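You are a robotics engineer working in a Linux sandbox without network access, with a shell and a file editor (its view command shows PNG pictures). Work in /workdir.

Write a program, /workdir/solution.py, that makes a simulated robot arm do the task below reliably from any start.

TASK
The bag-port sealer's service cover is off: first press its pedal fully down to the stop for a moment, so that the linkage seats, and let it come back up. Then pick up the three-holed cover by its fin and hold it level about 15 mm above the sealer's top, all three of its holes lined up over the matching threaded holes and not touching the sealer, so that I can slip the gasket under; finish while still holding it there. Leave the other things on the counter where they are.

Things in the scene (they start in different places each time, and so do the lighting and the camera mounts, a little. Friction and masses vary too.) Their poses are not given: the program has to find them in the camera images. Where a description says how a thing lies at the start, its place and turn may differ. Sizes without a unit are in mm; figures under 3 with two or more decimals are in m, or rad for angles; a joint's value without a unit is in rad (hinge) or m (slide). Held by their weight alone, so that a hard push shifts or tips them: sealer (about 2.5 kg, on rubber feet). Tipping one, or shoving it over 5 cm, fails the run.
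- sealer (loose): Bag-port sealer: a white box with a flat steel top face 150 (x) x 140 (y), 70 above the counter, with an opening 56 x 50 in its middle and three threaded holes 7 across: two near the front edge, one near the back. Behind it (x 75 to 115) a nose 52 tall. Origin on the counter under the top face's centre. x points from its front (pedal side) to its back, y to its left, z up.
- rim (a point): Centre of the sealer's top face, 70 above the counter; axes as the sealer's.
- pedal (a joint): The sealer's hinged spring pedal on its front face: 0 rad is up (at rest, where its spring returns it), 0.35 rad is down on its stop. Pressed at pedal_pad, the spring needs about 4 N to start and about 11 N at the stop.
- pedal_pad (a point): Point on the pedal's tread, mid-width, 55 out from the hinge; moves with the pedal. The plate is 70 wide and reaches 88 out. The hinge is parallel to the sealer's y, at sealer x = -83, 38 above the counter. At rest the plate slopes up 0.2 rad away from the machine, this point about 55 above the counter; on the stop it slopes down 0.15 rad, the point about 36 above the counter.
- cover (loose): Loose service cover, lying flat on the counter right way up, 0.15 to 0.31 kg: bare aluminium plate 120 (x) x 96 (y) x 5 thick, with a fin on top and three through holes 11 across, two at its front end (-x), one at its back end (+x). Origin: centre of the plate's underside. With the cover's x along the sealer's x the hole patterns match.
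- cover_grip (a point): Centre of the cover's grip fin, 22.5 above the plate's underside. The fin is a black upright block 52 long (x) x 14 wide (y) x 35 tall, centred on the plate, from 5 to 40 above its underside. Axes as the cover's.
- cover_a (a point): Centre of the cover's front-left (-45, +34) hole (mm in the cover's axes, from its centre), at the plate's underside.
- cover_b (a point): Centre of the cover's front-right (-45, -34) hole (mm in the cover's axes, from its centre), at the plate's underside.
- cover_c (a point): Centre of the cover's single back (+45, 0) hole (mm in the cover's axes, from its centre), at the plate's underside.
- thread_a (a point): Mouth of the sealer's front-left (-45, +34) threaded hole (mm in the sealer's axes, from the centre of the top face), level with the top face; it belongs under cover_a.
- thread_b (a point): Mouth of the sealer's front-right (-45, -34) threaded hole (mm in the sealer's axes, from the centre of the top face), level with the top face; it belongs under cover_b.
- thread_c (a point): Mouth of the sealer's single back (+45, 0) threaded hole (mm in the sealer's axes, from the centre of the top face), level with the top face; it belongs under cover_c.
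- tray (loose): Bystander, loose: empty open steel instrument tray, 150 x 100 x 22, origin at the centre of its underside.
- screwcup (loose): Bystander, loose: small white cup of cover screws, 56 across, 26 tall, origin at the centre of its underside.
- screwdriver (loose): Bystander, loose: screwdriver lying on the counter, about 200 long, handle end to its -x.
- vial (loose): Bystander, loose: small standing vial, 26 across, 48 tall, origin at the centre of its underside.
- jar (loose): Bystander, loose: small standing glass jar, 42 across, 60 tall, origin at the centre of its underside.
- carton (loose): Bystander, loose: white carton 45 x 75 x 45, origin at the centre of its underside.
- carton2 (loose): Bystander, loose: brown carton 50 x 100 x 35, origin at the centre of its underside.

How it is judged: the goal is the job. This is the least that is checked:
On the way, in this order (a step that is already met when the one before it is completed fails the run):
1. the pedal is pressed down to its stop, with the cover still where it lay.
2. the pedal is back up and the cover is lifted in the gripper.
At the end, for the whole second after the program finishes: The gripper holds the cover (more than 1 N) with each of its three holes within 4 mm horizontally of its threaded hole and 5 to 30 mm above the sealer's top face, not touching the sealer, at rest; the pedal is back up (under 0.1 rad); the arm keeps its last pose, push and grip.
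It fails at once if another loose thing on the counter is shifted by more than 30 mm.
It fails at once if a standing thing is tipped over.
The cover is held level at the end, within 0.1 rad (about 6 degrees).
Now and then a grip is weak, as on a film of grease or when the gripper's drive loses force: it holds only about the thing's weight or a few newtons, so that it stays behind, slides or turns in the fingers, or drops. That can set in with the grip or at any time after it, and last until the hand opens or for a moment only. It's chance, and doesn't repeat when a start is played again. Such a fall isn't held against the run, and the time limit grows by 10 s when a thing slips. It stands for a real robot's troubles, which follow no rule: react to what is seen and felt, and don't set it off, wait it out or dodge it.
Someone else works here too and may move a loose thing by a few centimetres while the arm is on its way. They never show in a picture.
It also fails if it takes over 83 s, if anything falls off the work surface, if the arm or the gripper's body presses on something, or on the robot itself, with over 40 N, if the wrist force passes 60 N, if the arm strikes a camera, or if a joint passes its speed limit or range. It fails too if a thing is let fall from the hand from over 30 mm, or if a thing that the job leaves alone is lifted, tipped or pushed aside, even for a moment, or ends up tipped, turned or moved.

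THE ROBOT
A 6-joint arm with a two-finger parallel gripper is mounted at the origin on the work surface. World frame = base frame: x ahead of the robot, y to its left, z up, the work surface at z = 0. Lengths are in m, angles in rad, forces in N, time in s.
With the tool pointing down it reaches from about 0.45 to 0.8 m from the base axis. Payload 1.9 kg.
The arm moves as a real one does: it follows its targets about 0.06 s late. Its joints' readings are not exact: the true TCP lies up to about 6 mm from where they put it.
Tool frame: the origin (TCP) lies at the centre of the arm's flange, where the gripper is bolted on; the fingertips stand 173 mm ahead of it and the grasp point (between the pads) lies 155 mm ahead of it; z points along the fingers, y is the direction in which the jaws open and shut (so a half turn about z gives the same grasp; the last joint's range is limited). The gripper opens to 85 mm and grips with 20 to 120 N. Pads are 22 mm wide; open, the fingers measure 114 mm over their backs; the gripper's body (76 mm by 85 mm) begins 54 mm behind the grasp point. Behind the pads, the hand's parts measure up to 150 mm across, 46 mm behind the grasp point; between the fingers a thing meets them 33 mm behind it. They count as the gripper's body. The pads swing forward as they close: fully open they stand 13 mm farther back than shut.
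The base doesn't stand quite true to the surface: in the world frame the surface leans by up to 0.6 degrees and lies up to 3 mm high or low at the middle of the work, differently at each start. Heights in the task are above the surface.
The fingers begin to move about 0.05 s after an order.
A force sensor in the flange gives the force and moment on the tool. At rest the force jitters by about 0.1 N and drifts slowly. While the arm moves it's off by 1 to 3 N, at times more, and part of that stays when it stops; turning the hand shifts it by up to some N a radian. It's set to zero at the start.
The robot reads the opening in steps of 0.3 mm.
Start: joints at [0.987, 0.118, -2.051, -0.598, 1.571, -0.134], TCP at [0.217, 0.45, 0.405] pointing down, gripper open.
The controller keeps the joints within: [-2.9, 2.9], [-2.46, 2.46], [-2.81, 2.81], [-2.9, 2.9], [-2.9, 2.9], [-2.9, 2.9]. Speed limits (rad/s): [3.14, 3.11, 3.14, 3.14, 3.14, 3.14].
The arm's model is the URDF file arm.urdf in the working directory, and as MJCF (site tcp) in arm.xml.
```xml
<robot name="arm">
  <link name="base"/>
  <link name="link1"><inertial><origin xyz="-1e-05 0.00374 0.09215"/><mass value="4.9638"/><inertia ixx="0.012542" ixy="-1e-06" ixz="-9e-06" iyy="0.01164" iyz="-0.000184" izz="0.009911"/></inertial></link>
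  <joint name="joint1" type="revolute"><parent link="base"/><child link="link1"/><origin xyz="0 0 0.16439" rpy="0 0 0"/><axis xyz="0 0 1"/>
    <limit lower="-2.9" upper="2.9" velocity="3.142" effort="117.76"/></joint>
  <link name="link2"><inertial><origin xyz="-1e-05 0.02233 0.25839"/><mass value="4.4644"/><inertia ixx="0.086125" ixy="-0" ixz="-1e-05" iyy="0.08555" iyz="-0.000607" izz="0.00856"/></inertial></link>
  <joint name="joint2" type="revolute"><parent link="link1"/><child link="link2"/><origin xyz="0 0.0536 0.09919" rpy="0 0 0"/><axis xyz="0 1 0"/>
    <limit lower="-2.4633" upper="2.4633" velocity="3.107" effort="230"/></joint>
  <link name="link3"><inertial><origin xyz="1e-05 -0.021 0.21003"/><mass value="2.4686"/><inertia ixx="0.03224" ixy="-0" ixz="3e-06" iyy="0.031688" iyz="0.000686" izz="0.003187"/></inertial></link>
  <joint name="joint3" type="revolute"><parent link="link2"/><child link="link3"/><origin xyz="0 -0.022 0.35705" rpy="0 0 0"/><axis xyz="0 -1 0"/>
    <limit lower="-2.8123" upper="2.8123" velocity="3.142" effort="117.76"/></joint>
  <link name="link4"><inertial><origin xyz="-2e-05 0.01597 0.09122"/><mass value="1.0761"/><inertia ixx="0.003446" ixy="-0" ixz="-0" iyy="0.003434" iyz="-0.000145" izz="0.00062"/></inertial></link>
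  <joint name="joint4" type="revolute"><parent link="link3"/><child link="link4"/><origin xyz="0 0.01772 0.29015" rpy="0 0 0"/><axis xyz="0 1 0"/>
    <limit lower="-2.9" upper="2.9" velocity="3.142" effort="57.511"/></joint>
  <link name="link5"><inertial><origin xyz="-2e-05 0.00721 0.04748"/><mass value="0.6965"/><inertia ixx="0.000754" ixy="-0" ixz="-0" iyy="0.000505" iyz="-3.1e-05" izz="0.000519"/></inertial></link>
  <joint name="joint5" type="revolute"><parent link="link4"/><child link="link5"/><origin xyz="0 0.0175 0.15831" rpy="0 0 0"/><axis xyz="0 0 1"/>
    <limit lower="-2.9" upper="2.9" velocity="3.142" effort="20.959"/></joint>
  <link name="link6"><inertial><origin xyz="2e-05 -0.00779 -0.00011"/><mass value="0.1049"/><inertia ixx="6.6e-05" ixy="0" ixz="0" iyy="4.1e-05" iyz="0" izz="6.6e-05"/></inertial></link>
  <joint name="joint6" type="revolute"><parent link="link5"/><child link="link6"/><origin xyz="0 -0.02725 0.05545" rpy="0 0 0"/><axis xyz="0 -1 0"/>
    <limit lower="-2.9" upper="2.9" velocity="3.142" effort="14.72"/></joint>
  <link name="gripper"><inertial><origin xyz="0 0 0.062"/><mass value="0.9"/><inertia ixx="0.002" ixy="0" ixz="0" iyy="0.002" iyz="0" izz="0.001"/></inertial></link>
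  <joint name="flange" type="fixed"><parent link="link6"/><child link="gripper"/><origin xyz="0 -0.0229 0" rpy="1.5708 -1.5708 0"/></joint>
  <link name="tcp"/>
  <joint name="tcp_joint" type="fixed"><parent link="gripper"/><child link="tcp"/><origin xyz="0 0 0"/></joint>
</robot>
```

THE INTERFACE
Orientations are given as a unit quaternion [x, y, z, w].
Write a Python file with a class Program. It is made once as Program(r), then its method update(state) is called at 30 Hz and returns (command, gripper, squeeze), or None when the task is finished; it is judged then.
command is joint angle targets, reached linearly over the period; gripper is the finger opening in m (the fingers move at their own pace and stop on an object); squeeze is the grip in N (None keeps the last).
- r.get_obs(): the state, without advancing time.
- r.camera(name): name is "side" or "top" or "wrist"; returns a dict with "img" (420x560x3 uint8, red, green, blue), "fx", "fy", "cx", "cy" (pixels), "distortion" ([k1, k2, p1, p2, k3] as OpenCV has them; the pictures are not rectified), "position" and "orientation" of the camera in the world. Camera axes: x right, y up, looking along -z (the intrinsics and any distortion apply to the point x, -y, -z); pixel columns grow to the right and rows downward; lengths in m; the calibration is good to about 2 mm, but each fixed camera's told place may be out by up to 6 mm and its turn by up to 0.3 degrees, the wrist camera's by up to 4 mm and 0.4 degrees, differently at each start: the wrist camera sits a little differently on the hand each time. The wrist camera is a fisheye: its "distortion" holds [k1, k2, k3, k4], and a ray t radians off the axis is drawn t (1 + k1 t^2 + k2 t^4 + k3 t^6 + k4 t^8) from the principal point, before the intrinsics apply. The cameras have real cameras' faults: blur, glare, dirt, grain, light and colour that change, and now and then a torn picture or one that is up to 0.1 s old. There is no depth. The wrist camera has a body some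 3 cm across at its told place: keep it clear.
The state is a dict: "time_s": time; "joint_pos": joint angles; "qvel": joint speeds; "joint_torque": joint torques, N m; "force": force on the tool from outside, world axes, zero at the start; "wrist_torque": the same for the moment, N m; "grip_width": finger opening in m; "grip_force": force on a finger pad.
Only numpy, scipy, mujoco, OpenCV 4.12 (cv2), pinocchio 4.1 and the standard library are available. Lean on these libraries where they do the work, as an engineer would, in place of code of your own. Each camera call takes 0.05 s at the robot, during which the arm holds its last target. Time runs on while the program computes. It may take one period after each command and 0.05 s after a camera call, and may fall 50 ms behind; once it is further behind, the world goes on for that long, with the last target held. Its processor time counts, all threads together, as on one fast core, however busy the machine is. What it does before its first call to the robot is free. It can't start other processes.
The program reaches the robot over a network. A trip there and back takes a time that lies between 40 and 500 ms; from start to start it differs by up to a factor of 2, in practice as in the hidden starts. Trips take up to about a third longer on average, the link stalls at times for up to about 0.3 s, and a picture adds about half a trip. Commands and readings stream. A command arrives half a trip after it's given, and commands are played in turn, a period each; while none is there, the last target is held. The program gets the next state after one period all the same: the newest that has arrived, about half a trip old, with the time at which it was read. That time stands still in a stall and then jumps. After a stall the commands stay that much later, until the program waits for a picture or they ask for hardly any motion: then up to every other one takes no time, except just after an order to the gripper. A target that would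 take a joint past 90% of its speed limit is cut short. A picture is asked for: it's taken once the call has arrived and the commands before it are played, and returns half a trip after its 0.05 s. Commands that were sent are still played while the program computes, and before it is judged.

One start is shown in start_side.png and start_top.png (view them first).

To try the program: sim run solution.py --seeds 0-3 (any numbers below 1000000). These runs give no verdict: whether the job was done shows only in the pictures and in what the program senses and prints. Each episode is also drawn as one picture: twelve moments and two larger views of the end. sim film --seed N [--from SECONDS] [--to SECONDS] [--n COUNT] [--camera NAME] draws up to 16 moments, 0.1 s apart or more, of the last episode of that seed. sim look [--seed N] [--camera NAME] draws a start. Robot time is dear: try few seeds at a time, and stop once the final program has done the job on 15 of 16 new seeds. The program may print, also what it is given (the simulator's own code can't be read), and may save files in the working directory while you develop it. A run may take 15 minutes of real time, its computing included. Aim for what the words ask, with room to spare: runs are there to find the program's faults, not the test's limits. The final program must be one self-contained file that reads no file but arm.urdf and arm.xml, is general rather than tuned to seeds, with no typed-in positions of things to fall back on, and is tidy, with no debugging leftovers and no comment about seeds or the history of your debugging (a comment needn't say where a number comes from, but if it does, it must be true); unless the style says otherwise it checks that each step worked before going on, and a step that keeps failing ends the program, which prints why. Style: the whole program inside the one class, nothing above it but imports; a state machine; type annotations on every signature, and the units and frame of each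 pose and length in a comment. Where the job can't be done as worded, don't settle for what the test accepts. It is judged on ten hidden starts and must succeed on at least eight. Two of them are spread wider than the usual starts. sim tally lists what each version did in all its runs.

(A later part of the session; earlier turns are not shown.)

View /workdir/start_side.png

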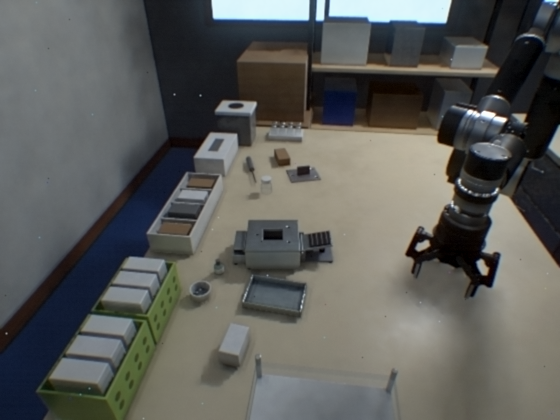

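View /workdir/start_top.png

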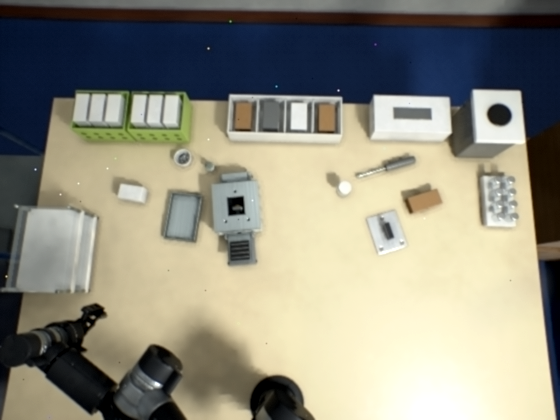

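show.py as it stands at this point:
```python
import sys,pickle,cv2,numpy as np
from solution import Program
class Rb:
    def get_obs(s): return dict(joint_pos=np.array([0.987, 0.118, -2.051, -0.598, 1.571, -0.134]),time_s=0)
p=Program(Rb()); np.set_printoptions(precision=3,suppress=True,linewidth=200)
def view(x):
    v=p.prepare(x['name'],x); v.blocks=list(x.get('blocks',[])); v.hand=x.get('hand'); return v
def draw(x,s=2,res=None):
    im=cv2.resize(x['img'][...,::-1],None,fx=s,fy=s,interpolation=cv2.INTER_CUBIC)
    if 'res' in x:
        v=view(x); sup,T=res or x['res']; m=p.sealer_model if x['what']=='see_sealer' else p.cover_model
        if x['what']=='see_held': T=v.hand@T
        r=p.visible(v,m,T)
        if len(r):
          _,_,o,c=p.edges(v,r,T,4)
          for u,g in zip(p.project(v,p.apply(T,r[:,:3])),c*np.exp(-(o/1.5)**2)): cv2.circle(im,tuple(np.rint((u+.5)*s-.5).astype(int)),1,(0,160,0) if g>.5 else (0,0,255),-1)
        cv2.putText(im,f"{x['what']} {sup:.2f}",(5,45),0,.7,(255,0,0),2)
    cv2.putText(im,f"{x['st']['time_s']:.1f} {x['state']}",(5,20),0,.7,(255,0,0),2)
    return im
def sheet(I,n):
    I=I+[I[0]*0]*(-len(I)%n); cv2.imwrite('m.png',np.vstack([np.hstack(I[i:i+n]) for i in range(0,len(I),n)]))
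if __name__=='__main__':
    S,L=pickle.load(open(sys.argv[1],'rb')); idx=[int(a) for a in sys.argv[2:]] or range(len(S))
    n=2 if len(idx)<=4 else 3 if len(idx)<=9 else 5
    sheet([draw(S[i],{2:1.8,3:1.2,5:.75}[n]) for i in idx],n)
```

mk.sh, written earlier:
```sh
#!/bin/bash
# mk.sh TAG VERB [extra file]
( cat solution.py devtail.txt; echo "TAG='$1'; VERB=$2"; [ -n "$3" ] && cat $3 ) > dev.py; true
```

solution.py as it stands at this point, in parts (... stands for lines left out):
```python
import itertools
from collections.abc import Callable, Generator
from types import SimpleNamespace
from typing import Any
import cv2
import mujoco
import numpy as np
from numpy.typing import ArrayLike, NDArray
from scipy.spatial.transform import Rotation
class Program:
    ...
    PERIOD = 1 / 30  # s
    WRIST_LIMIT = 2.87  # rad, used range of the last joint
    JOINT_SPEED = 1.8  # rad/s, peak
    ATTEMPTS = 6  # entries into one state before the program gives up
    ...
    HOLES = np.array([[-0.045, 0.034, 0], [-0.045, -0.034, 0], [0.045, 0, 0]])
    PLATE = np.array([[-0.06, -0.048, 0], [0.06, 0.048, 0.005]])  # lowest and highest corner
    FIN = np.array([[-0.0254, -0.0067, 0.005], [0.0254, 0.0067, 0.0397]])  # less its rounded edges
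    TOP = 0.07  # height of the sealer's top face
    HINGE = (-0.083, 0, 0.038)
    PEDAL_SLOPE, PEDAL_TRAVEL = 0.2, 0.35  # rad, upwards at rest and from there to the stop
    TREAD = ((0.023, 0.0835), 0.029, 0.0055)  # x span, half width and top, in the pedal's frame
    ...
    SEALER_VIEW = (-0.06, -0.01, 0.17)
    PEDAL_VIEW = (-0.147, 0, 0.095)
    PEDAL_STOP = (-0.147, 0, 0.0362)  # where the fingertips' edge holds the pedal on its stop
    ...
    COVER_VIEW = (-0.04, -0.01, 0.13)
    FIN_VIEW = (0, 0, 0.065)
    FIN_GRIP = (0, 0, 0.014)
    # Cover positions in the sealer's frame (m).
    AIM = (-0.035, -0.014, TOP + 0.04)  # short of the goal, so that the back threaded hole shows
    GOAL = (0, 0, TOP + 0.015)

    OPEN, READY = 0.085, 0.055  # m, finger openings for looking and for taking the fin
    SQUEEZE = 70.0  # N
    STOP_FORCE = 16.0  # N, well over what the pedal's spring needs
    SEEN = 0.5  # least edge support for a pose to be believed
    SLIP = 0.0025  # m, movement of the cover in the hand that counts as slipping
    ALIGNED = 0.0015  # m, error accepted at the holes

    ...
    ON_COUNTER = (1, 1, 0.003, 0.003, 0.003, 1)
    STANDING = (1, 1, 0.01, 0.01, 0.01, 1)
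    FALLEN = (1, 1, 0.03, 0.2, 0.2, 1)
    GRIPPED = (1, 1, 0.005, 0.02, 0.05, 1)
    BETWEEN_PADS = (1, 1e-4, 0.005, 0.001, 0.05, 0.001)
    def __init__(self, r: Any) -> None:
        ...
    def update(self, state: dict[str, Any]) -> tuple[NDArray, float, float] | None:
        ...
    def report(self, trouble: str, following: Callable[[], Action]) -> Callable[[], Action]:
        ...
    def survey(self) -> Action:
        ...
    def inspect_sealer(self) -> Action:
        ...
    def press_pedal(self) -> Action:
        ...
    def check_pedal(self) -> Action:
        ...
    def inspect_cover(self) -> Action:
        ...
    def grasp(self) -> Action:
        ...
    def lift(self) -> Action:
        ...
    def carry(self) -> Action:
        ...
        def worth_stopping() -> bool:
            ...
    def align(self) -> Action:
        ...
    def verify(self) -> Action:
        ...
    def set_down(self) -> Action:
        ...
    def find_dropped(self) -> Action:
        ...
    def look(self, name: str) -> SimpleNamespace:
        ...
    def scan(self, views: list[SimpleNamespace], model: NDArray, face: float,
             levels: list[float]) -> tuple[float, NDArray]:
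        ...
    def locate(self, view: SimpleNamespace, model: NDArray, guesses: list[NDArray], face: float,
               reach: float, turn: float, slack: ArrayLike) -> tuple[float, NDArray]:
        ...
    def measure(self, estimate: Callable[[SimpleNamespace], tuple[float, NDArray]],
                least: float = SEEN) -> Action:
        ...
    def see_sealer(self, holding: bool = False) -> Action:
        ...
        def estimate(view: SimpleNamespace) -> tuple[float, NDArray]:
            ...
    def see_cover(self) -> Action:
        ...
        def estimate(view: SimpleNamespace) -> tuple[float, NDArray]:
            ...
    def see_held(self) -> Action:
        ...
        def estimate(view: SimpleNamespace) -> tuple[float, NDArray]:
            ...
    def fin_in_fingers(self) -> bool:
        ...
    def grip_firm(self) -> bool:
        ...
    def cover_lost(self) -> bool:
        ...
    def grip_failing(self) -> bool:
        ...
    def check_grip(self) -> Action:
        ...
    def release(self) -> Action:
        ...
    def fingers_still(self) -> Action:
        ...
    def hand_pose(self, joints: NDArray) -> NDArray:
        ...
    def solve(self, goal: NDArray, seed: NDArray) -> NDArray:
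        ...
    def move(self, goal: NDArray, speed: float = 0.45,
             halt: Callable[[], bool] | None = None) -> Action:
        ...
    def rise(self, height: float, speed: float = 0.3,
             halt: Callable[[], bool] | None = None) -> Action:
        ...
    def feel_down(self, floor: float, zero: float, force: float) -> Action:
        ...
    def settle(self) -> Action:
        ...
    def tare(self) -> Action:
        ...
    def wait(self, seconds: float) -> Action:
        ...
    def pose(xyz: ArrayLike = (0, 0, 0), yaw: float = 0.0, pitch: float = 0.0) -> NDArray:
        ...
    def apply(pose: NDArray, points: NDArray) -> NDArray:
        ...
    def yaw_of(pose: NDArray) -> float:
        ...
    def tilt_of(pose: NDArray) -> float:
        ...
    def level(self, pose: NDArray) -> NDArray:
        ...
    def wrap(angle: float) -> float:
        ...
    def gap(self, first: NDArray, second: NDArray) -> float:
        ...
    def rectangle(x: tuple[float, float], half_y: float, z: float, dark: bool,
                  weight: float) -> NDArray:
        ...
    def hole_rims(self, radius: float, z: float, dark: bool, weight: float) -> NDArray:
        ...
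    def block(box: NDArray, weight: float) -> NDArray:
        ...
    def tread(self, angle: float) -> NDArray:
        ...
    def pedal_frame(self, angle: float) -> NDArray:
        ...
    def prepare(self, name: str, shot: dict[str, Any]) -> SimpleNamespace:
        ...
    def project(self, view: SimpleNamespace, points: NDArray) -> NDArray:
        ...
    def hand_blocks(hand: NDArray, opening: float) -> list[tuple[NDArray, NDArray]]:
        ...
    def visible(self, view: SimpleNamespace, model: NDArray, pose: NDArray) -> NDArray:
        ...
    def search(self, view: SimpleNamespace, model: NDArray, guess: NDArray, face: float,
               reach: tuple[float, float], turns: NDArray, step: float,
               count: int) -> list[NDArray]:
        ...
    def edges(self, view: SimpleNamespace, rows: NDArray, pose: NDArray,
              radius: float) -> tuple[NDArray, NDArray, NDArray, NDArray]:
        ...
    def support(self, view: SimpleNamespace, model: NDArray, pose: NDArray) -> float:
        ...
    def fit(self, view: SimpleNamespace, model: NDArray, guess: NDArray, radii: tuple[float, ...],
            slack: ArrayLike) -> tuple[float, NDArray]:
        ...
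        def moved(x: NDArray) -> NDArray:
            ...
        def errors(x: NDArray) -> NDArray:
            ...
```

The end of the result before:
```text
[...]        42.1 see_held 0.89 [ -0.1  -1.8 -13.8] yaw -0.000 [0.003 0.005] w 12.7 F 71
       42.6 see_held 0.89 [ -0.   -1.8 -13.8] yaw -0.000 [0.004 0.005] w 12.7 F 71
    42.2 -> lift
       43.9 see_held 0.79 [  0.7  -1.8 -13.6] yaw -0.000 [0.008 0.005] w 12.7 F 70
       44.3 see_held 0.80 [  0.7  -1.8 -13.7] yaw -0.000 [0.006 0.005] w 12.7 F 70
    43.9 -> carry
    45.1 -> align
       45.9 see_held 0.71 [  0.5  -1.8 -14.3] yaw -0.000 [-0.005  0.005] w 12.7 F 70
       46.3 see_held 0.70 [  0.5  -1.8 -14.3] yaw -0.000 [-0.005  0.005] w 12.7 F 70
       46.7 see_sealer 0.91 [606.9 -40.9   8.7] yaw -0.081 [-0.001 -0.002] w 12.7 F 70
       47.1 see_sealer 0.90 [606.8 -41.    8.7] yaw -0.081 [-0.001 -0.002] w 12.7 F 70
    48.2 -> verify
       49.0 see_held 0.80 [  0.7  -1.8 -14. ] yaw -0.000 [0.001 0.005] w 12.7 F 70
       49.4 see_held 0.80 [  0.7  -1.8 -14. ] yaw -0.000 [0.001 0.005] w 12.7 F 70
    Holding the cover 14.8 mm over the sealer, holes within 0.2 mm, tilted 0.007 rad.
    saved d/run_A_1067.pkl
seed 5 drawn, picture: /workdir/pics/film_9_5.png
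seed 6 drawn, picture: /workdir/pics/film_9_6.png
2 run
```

```bash
cd /workdir; python - <<'E'
from show import *
I=[]
for f in ['d/run_A_81044.pkl','d/run_A_1067.pkl']:
    A,_=pickle.load(open(f,'rb')); x=[a for a in A if a['state']=='inspect_cover'][-1]
    I.append(cv2.resize(x['img'][20:290,150:420,::-1],None,fx=3.3,fy=3.3,interpolation=cv2.INTER_CUBIC))
sheet(I,2)
E
cat > fB.txt <<'E'
P1=Program
class Program(P1):
    dropped=0
    def update(s,st):
        o=super().update(st)
        if o is not None and s.cur=='carry' and s.dropped==0:
            if np.linalg.norm((s.hand_pose(s.joints)-s.sealer)[:2,3])<DROP: s.dropped=1; print('INJECT DROP',st['time_s'])
        if o is not None and 0<s.dropped<8:
            s.dropped+=1; return o[0],0.02,o[2]
        return o
E
(cat fB.txt; echo DROP=0.23) > f.txt; ./mk.sh B 1 f.txt; sim run dev.py --seeds 7 | tail -n +20
```

View /workdir/m.png

```text
       19.7 see_held 0.88 [ -0.1   0.6 -13.5] yaw 0.002 [0.005 0.007] w 12.7 F 71
       20.0 see_held 0.88 [ -0.1   0.6 -13.5] yaw 0.002 [0.005 0.007] w 12.7 F 71
    19.8 -> lift
       21.0 see_held 0.79 [ -0.    0.5 -13.2] yaw 0.007 [0.009 0.007] w 12.7 F 71
       21.3 see_held 0.80 [ -0.1   0.4 -13.2] yaw 0.005 [0.01  0.005] w 12.7 F 71
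    21.1 -> carry
    INJECT DROP 23.0917
       24.2 see_held 0.13 [ -0.9   0.5 -13.3] yaw 0.005 [0.016 0.005] w 0.0 F 0
       24.7 see_held 0.12 [ -0.7   0.4 -15.4] yaw 0.005 [0.022 0.005] w 0.0 F 0
       25.2 see_held 0.11 [ -1.    0.4 -13.5] yaw 0.005 [0.008 0.005] w 0.0 F 0
       25.7 see_held 0.14 [ -1.5   0.4 -16.2] yaw 0.005 [0.031 0.005] w 0.0 F 0
    25.8 s: the cover has left the fingers; next: find_dropped
    25.8 -> find_dropped
    27.3 -> inspect_cover
       29.3 see_cover 0.93 [ 576.1 -133.2    4.4] yaw -1.307 [-0.015  0.014] w 85.1 F 0
       29.8 see_cover 0.94 [ 576.1 -133.2    4.5] yaw -1.307 [-0.012  0.01 ] w 85.1 F 0
    29.5 -> grasp
       31.3 see_cover 0.84 [ 575.7 -133.7    4.9] yaw -1.305 [-0.012  0.001] w 55.1 F 0
       31.7 see_cover 0.84 [ 575.6 -133.6    4.8] yaw -1.306 [-0.012  0.   ] w 55.1 F 0
       34.4 see_held 0.89 [  0.    0.4 -13.9] yaw 0.004 [0.001 0.011] w 12.7 F 71
       34.7 see_held 0.89 [  0.    0.4 -13.9] yaw 0.004 [0.001 0.012] w 12.7 F 71
    34.4 -> lift
       35.7 see_held 0.89 [  0.1   0.5 -13.9] yaw 0.005 [0.001 0.015] w 12.7 F 71
       35.9 see_held 0.88 [  0.1   0.5 -13.9] yaw 0.005 [0.001 0.015] w 12.7 F 71
    35.7 -> carry
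    38.1 -> align
       38.8 see_held 0.84 [  0.7   0.5 -14. ] yaw 0.004 [0.003 0.015] w 12.7 F 71
       39.1 see_held 0.84 [  0.6   0.5 -13.9] yaw 0.004 [0.003 0.015] w 12.7 F 71
       39.4 see_sealer 0.92 [633.9  49.1   7.7] yaw -0.181 [-0.001  0.   ] w 12.7 F 71
       39.7 see_sealer 0.93 [633.9  49.1   7.7] yaw -0.181 [-0.001  0.   ] w 12.7 F 71
    40.7 -> verify
       41.1 see_held 0.91 [  0.5   0.5 -13.8] yaw 0.004 [0.005 0.015] w 12.7 F 71
       41.5 see_held 0.91 [  0.5   0.5 -13.8] yaw 0.004 [0.005 0.015] w 12.7 F 71
    Holding the cover 14.9 mm over the sealer, holes within 0.1 mm, tilted 0.002 rad.
    saved d/run_B_77329.pkl
seed 7 drawn, picture: /workdir/pics/film_10_7.png
1 run
```

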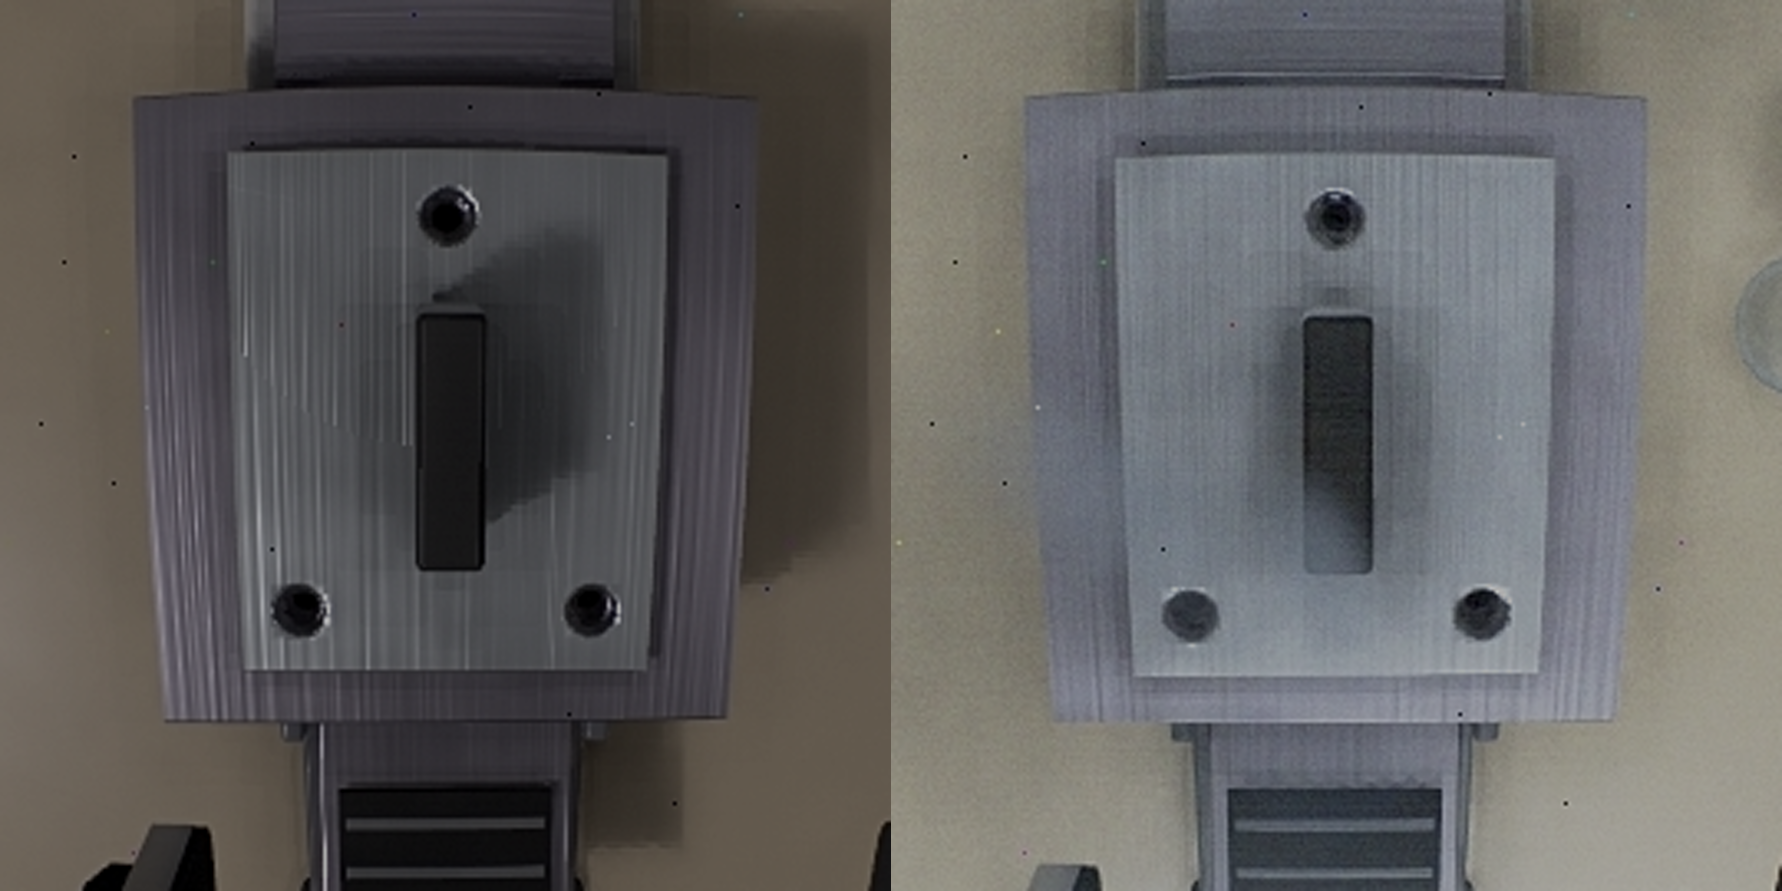

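```bash
cd /workdir; sed -i 's/OPEN, READY = 0.085, 0.055/OPEN, READY = 0.085, 0.044/' solution.py; (cat fB.txt; echo DROP=0.135) > f.txt; ./mk.sh C 1 f.txt; sim run dev.py --seeds 8-9 | grep -v see_sealer
```

```text
seed 8: ran (40.58 s, 2.82 s of it while the program computed)
  peaks (forces smoothed over 0.04 s; joint_speed as a share of its limit): {'wrist_N': 36.87, 'joint_speed': 0.54}; upsets: ['cover was moved 16 mm at 14.2 s']
  printed:
    0.0 -> inspect_sealer
    4.7 -> press_pedal
    Pedal on its stop with 31 N, -2.8 mm from the height seen.
    11.5 -> check_pedal
    13.0 -> inspect_cover
       14.9 see_cover 0.95 [507.7 308.8   4.1] yaw 1.431 [-0.001 -0.   ] w 85.1 F 0
       15.4 see_cover 0.95 [507.7 308.8   3.9] yaw 1.430 [-0.002 -0.002] w 85.1 F 0
    15.1 -> grasp
       16.8 see_cover 0.91 [507.6 309.3   4.4] yaw 1.429 [-0.005 -0.004] w 43.9 F 0
       17.2 see_cover 0.90 [507.6 309.2   4.4] yaw 1.429 [-0.005 -0.003] w 43.9 F 0
       20.0 see_held 0.90 [  0.3   0.8 -13.8] yaw -0.006 [-0.     0.009] w 12.7 F 71
       20.3 see_held 0.90 [  0.3   0.8 -13.8] yaw -0.006 [-0.001  0.009] w 12.7 F 71
    20.0 -> lift
       21.4 see_held 0.74 [  0.8   0.7 -13.6] yaw -0.006 [0.003 0.008] w 12.7 F 71
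       21.7 see_held 0.74 [  0.8   0.8 -13.6] yaw -0.007 [0.004 0.008] w 12.7 F 71
    21.5 -> carry
    INJECT DROP 23.6417
    24.2 s: the cover has left the fingers; next: find_dropped
    24.2 -> find_dropped
    25.5 -> inspect_cover
       27.6 see_cover 0.93 [498.6 165.8   3.9] yaw 0.117 [-0.018  0.005] w 85.1 F 0
       28.0 see_cover 0.93 [498.6 165.8   3.9] yaw 0.117 [-0.02   0.006] w 85.1 F 0
    27.7 -> grasp
       29.4 see_cover 0.89 [498.7 166.    4.1] yaw 0.118 [-0.015  0.005] w 43.9 F 0
       29.8 see_cover 0.89 [498.7 166.    4.1] yaw 0.119 [-0.012  0.005] w 43.9 F 0
       32.4 see_held 0.93 [ -0.3   0.8 -14.1] yaw -0.004 [0.011 0.004] w 12.7 F 70
       32.7 see_held 0.93 [ -0.2   0.8 -14. ] yaw -0.004 [0.011 0.004] w 12.7 F 70
    32.4 -> lift
       33.7 see_held 0.85 [  0.1   0.8 -13.9] yaw -0.006 [0.011 0.004] w 12.7 F 70
       34.0 see_held 0.85 [  0.1   0.8 -13.9] yaw -0.006 [0.011 0.004] w 12.7 F 70
    33.7 -> carry
    36.0 -> align
       36.5 see_held 0.80 [ -0.    0.8 -13.7] yaw -0.006 [0.012 0.004] w 12.7 F 70
       36.8 see_held 0.79 [ -0.    0.8 -13.7] yaw -0.006 [0.012 0.004] w 12.7 F 70
    38.5 -> verify
       38.9 see_held 0.81 [  0.    0.8 -13.9] yaw -0.006 [0.011 0.004] w 12.7 F 70
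       39.1 see_held 0.81 [  0.    0.8 -13.9] yaw -0.006 [0.01  0.004] w 12.7 F 70
    Holding the cover 14.8 mm over the sealer, holes within 0.4 mm, tilted 0.002 rad.
    saved d/run_C_37785.pkl
seed 9: ran (47.92 s, 3.08 s of it while the program computed)
  peaks (forces smoothed over 0.04 s; joint_speed as a share of its limit): {'wrist_N': 33.02, 'joint_speed': 0.58}; upsets: ['cover was moved 22 mm at 15.8 s']
  printed:
    0.0 -> inspect_sealer
    4.8 -> press_pedal
    Pedal on its stop with 28 N, -2.6 mm from the height seen.
    12.1 -> check_pedal
    13.6 -> inspect_cover
       17.3 see_cover 0.86 [515.7 267.9   3. ] yaw -1.668 [0.    0.001] w 85.1 F 0
       17.7 see_cover 0.85 [515.7 268.    3. ] yaw -1.667 [-0.     0.001] w 85.1 F 0
    17.4 -> grasp
       19.3 see_cover 0.85 [515.3 268.2   3.1] yaw -1.668 [0.001 0.007] w 43.9 F 0
       19.8 see_cover 0.85 [515.2 268.2   3. ] yaw -1.668 [0.001 0.007] w 43.9 F 0
       22.5 see_held 0.79 [ -0.5  -2.3 -13.4] yaw -0.001 [0.008 0.007] w 12.7 F 71
       22.9 see_held 0.79 [ -0.5  -2.3 -13.4] yaw -0.001 [0.008 0.007] w 12.7 F 71
    22.6 -> lift
       24.0 see_held 0.77 [  0.3  -2.2 -13.3] yaw -0.003 [0.01 0.01] w 12.7 F 70
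       24.3 see_held 0.79 [  0.2  -2.2 -13.2] yaw -0.005 [0.011 0.01 ] w 12.7 F 70
    24.0 -> carry
    INJECT DROP 26.9917
       28.5 see_held 0.30 [  9.6  -2.2 -14.7] yaw -0.001 [-0.388  0.011] w 0.0 F 0
       29.0 see_held 0.29 [  6.6  -2.2 -15.3] yaw -0.001 [-0.394  0.011] w 0.0 F 0
       29.6 see_held 0.30 [  8.   -2.2 -14.4] yaw -0.001 [-0.39   0.011] w 0.0 F 0
       30.2 see_held 0.28 [  6.7  -2.2 -15.1] yaw -0.001 [-0.393  0.011] w 0.0 F 0
    30.4 s: the cover has left the fingers; next: find_dropped
    30.4 -> find_dropped
    32.0 -> inspect_cover
       34.0 see_cover 0.92 [545.8  39.4   3.8] yaw 0.131 [-0.017  0.012] w 85.1 F 0
       34.5 see_cover 0.93 [545.7  39.4   3.6] yaw 0.132 [-0.02  0.01] w 85.1 F 0
    34.2 -> grasp
       36.0 see_cover 0.82 [545.7  39.2   3.7] yaw 0.134 [-0.005  0.01 ] w 43.9 F 0
       36.5 see_cover 0.82 [545.8  39.2   3.7] yaw 0.134 [-0.005  0.01 ] w 43.9 F 0
       39.2 see_held 0.89 [ -0.3  -2.  -14. ] yaw 0.002 [-0.003  0.013] w 12.7 F 70
       39.5 see_held 0.89 [ -0.4  -2.  -13.9] yaw 0.002 [-0.001  0.013] w 12.7 F 70
    39.2 -> lift
       40.6 see_held 0.83 [ -0.3  -2.  -14.1] yaw -0.000 [-0.004  0.016] w 12.7 F 70
       41.0 see_held 0.83 [ -0.3  -2.  -14.1] yaw 0.000 [-0.005  0.015] w 12.7 F 70
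    40.7 -> carry
    43.1 -> align
       43.6 see_held 0.71 [ -0.3  -2.  -14.2] yaw 0.000 [-0.007  0.015] w 12.7 F 70
       44.0 see_held 0.72 [ -0.3  -2.  -14.3] yaw 0.000 [-0.005  0.015] w 12.7 F 70
    45.7 -> verify
       46.1 see_held 0.81 [ -0.2  -2.  -14.2] yaw 0.000 [-0.008  0.015] w 12.7 F 70
       46.5 see_held 0.82 [ -0.2  -2.  -14.2] yaw 0.000 [-0.008  0.015] w 12.7 F 70
    Holding the cover 14.9 mm over the sealer, holes within 0.2 mm, tilted 0.003 rad.
    saved d/run_C_43347.pkl
seed 8 drawn, picture: /workdir/pics/film_12_8.png
seed 9 drawn, picture: /workdir/pics/film_12_9.png
2 run
```

```bash
cd /workdir; python - <<'E'
from show import *
I=[]
for f in ['d/run_C_37785.pkl','d/run_C_43347.pkl']:
    A,_=pickle.load(open(f,'rb')); i=[k for k,a in enumerate(A) if a['state']=='find_dropped'][0]
    I+=[draw(A[k],1.2) for k in (i,i+2,i+6)]
sheet(I,3)
E
(cat fB.txt; echo DROP=0.10) > f.txt; ./mk.sh C 1 f.txt; sim run dev.py --seeds 10-11 | grep -v see_sealer
```

View /workdir/m.png

```text
seed 10: ran (44.11 s, 3.53 s of it while the program computed)
  peaks (forces smoothed over 0.04 s; joint_speed as a share of its limit): {'wrist_N': 39.5, 'joint_speed': 0.57}
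  printed:
    0.0 -> inspect_sealer
    5.2 -> press_pedal
    Pedal on its stop with 31 N, -0.2 mm from the height seen.
    12.0 -> check_pedal
    13.5 -> inspect_cover
       15.9 see_cover 0.90 [ 457.4 -240.8    2.3] yaw -1.977 [0.002 0.004] w 85.1 F 0
       16.3 see_cover 0.90 [ 457.4 -240.7    2.4] yaw -1.977 [-0.     0.006] w 85.1 F 0
    16.1 -> grasp
       17.8 see_cover 0.85 [ 456.6 -240.5    2.7] yaw -1.977 [0.002 0.007] w 43.9 F 0
       18.2 see_cover 0.86 [ 456.6 -240.5    2.6] yaw -1.975 [0.002 0.008] w 43.9 F 0
       20.9 see_held 0.90 [ -0.2   1.9 -13.2] yaw -0.000 [0.007 0.004] w 13.0 F 69
       21.2 see_held 0.90 [ -0.2   1.9 -13.2] yaw -0.001 [0.005 0.004] w 13.0 F 69
    20.9 -> lift
       22.4 see_held 0.83 [ -0.1   2.  -13.1] yaw -0.003 [0.01  0.009] w 13.0 F 69
       22.7 see_held 0.83 [ -0.    2.  -13.1] yaw -0.003 [0.01  0.009] w 13.0 F 69
    22.4 -> carry
    INJECT DROP 24.725
       25.8 see_held 0.17 [ -2.7   2.  -15.9] yaw -0.002 [0.008 0.009] w 0.0 F 0
       26.5 see_held 0.21 [ -1.6   2.  -19.1] yaw -0.001 [-0.191  0.009] w 0.0 F 0
       27.0 see_held 0.16 [ -2.7   2.  -15.9] yaw -0.002 [0.007 0.009] w 0.0 F 0
       27.6 see_held 0.20 [ -5.4   2.  -15.5] yaw -0.003 [0.007 0.009] w 0.0 F 0
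    27.9 s: the cover has left the fingers; next: find_dropped
    27.9 -> find_dropped
    29.3 -> inspect_cover
       31.1 see_cover 0.92 [576.4 -87.6  73.8] yaw -0.450 [-0.012 -0.001] w 85.1 F 0
       31.6 see_cover 0.93 [576.4 -87.6  73.8] yaw -0.451 [-0.013 -0.   ] w 85.1 F 0
    31.3 -> grasp
       33.1 see_cover 0.86 [576.3 -88.   73.3] yaw -0.451 [-0.009 -0.005] w 43.9 F 0
       33.6 see_cover 0.86 [576.3 -88.1  73.5] yaw -0.449 [-0.005 -0.002] w 43.9 F 0
       36.4 see_held 0.85 [ -0.3   2.  -13.9] yaw -0.002 [0.005 0.009] w 13.0 F 70
       36.7 see_held 0.87 [ -0.3   2.  -13.9] yaw -0.002 [0.005 0.009] w 13.0 F 70
    36.4 -> lift
       37.8 see_held 0.75 [ -0.1   2.1 -13.8] yaw -0.002 [0.004 0.009] w 13.0 F 70
       38.2 see_held 0.75 [ -0.1   2.1 -13.8] yaw -0.002 [0.003 0.009] w 13.0 F 70
    37.9 -> carry
    39.0 -> align
       39.7 see_held 0.69 [  0.    2.1 -13.8] yaw -0.002 [0.006 0.009] w 13.0 F 70
       40.0 see_held 0.69 [ -0.    2.1 -13.9] yaw -0.002 [0.006 0.009] w 13.0 F 70
    41.8 -> verify
       42.3 see_held 0.78 [ -0.3   2.1 -13.9] yaw -0.002 [0.004 0.009] w 13.0 F 70
       42.6 see_held 0.79 [ -0.3   2.1 -13.9] yaw -0.002 [0.004 0.009] w 13.0 F 70
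    Holding the cover 14.4 mm over the sealer, holes within 0.2 mm, tilted 0.001 rad.
    saved d/run_C_76178.pkl
seed 11: ran (45.15 s, 2.02 s of it while the program computed)
  peaks (forces smoothed over 0.04 s; joint_speed as a share of its limit): {'wrist_N': 38.74, 'joint_speed': 0.61}
  printed:
    0.0 -> inspect_sealer
    4.2 -> press_pedal
    Pedal on its stop with 32 N, -2.1 mm from the height seen.
    11.3 -> check_pedal
    12.9 -> inspect_cover
       17.1 see_cover 0.89 [415.3 293.9  -2.5] yaw -3.035 [-0.001 -0.003] w 85.1 F 0
       17.6 see_cover 0.90 [415.4 293.9  -2.3] yaw -3.034 [-0.001 -0.001] w 85.1 F 0
    17.2 -> grasp
       19.1 see_cover 0.83 [415.  294.   -2.1] yaw -3.034 [-0.007 -0.004] w 43.9 F 0
       19.6 see_cover 0.84 [415.  294.   -2.1] yaw -3.032 [-0.006 -0.004] w 43.9 F 0
       22.3 see_held 0.84 [ -0.3  -1.8 -14. ] yaw 0.000 [0.007 0.004] w 13.0 F 70
       22.7 see_held 0.84 [ -0.3  -1.8 -14. ] yaw 0.000 [0.007 0.004] w 13.0 F 70
    22.4 -> lift
       23.9 see_held 0.72 [ -0.5  -1.9 -14. ] yaw 0.001 [0.011 0.008] w 13.0 F 70
       24.2 see_held 0.72 [ -0.5  -1.8 -13.9] yaw 0.001 [0.01  0.009] w 13.0 F 70
    23.9 -> carry
    INJECT DROP 27.425
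    28.0 s: the cover has left the fingers; next: find_dropped
    28.0 -> find_dropped
    29.5 -> inspect_cover
       31.4 see_cover 0.93 [512.5  98.8  68.5] yaw 0.522 [-0.148  0.057] w 85.1 F 0
       31.9 see_cover 0.92 [512.5  98.8  68.4] yaw 0.523 [-0.148  0.055] w 85.1 F 0
    31.6 -> grasp
       33.5 see_cover 0.88 [512.7  99.1  68.5] yaw 0.523 [-0.145  0.059] w 43.9 F 0
       34.1 see_cover 0.88 [512.7  99.   68.4] yaw 0.524 [-0.144  0.061] w 43.9 F 0
       36.9 see_held 0.78 [  0.1  -1.8 -13.4] yaw 0.001 [0.004 0.009] w 13.0 F 70
       37.2 see_held 0.78 [  0.   -1.8 -13.4] yaw 0.001 [0.005 0.009] w 13.0 F 70
    36.9 -> lift
       38.4 see_held 0.73 [  0.4  -1.9 -13.3] yaw 0.001 [0.003 0.009] w 13.0 F 69
       38.7 see_held 0.76 [  0.4  -1.9 -13.3] yaw 0.001 [0.004 0.009] w 13.0 F 69
    38.4 -> carry
    40.0 -> align
       40.7 see_held 0.75 [  0.2  -1.9 -13.6] yaw 0.001 [-0.004  0.009] w 13.0 F 69
       41.0 see_held 0.75 [  0.2  -1.9 -13.6] yaw 0.001 [-0.004  0.009] w 13.0 F 69
    42.8 -> verify
       43.3 see_held 0.71 [  0.2  -1.9 -13.8] yaw 0.001 [-0.007  0.009] w 13.0 F 69
       43.7 see_held 0.74 [  0.2  -1.9 -13.8] yaw 0.001 [-0.006  0.009] w 13.0 F 69
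    Holding the cover 14.6 mm over the sealer, holes within 0.1 mm, tilted 0.001 rad.
    saved d/run_C_13107.pkl
seed 10 drawn, picture: /workdir/pics/film_14_10.png
seed 11 drawn, picture: /workdir/pics/film_14_11.png
2 run
```

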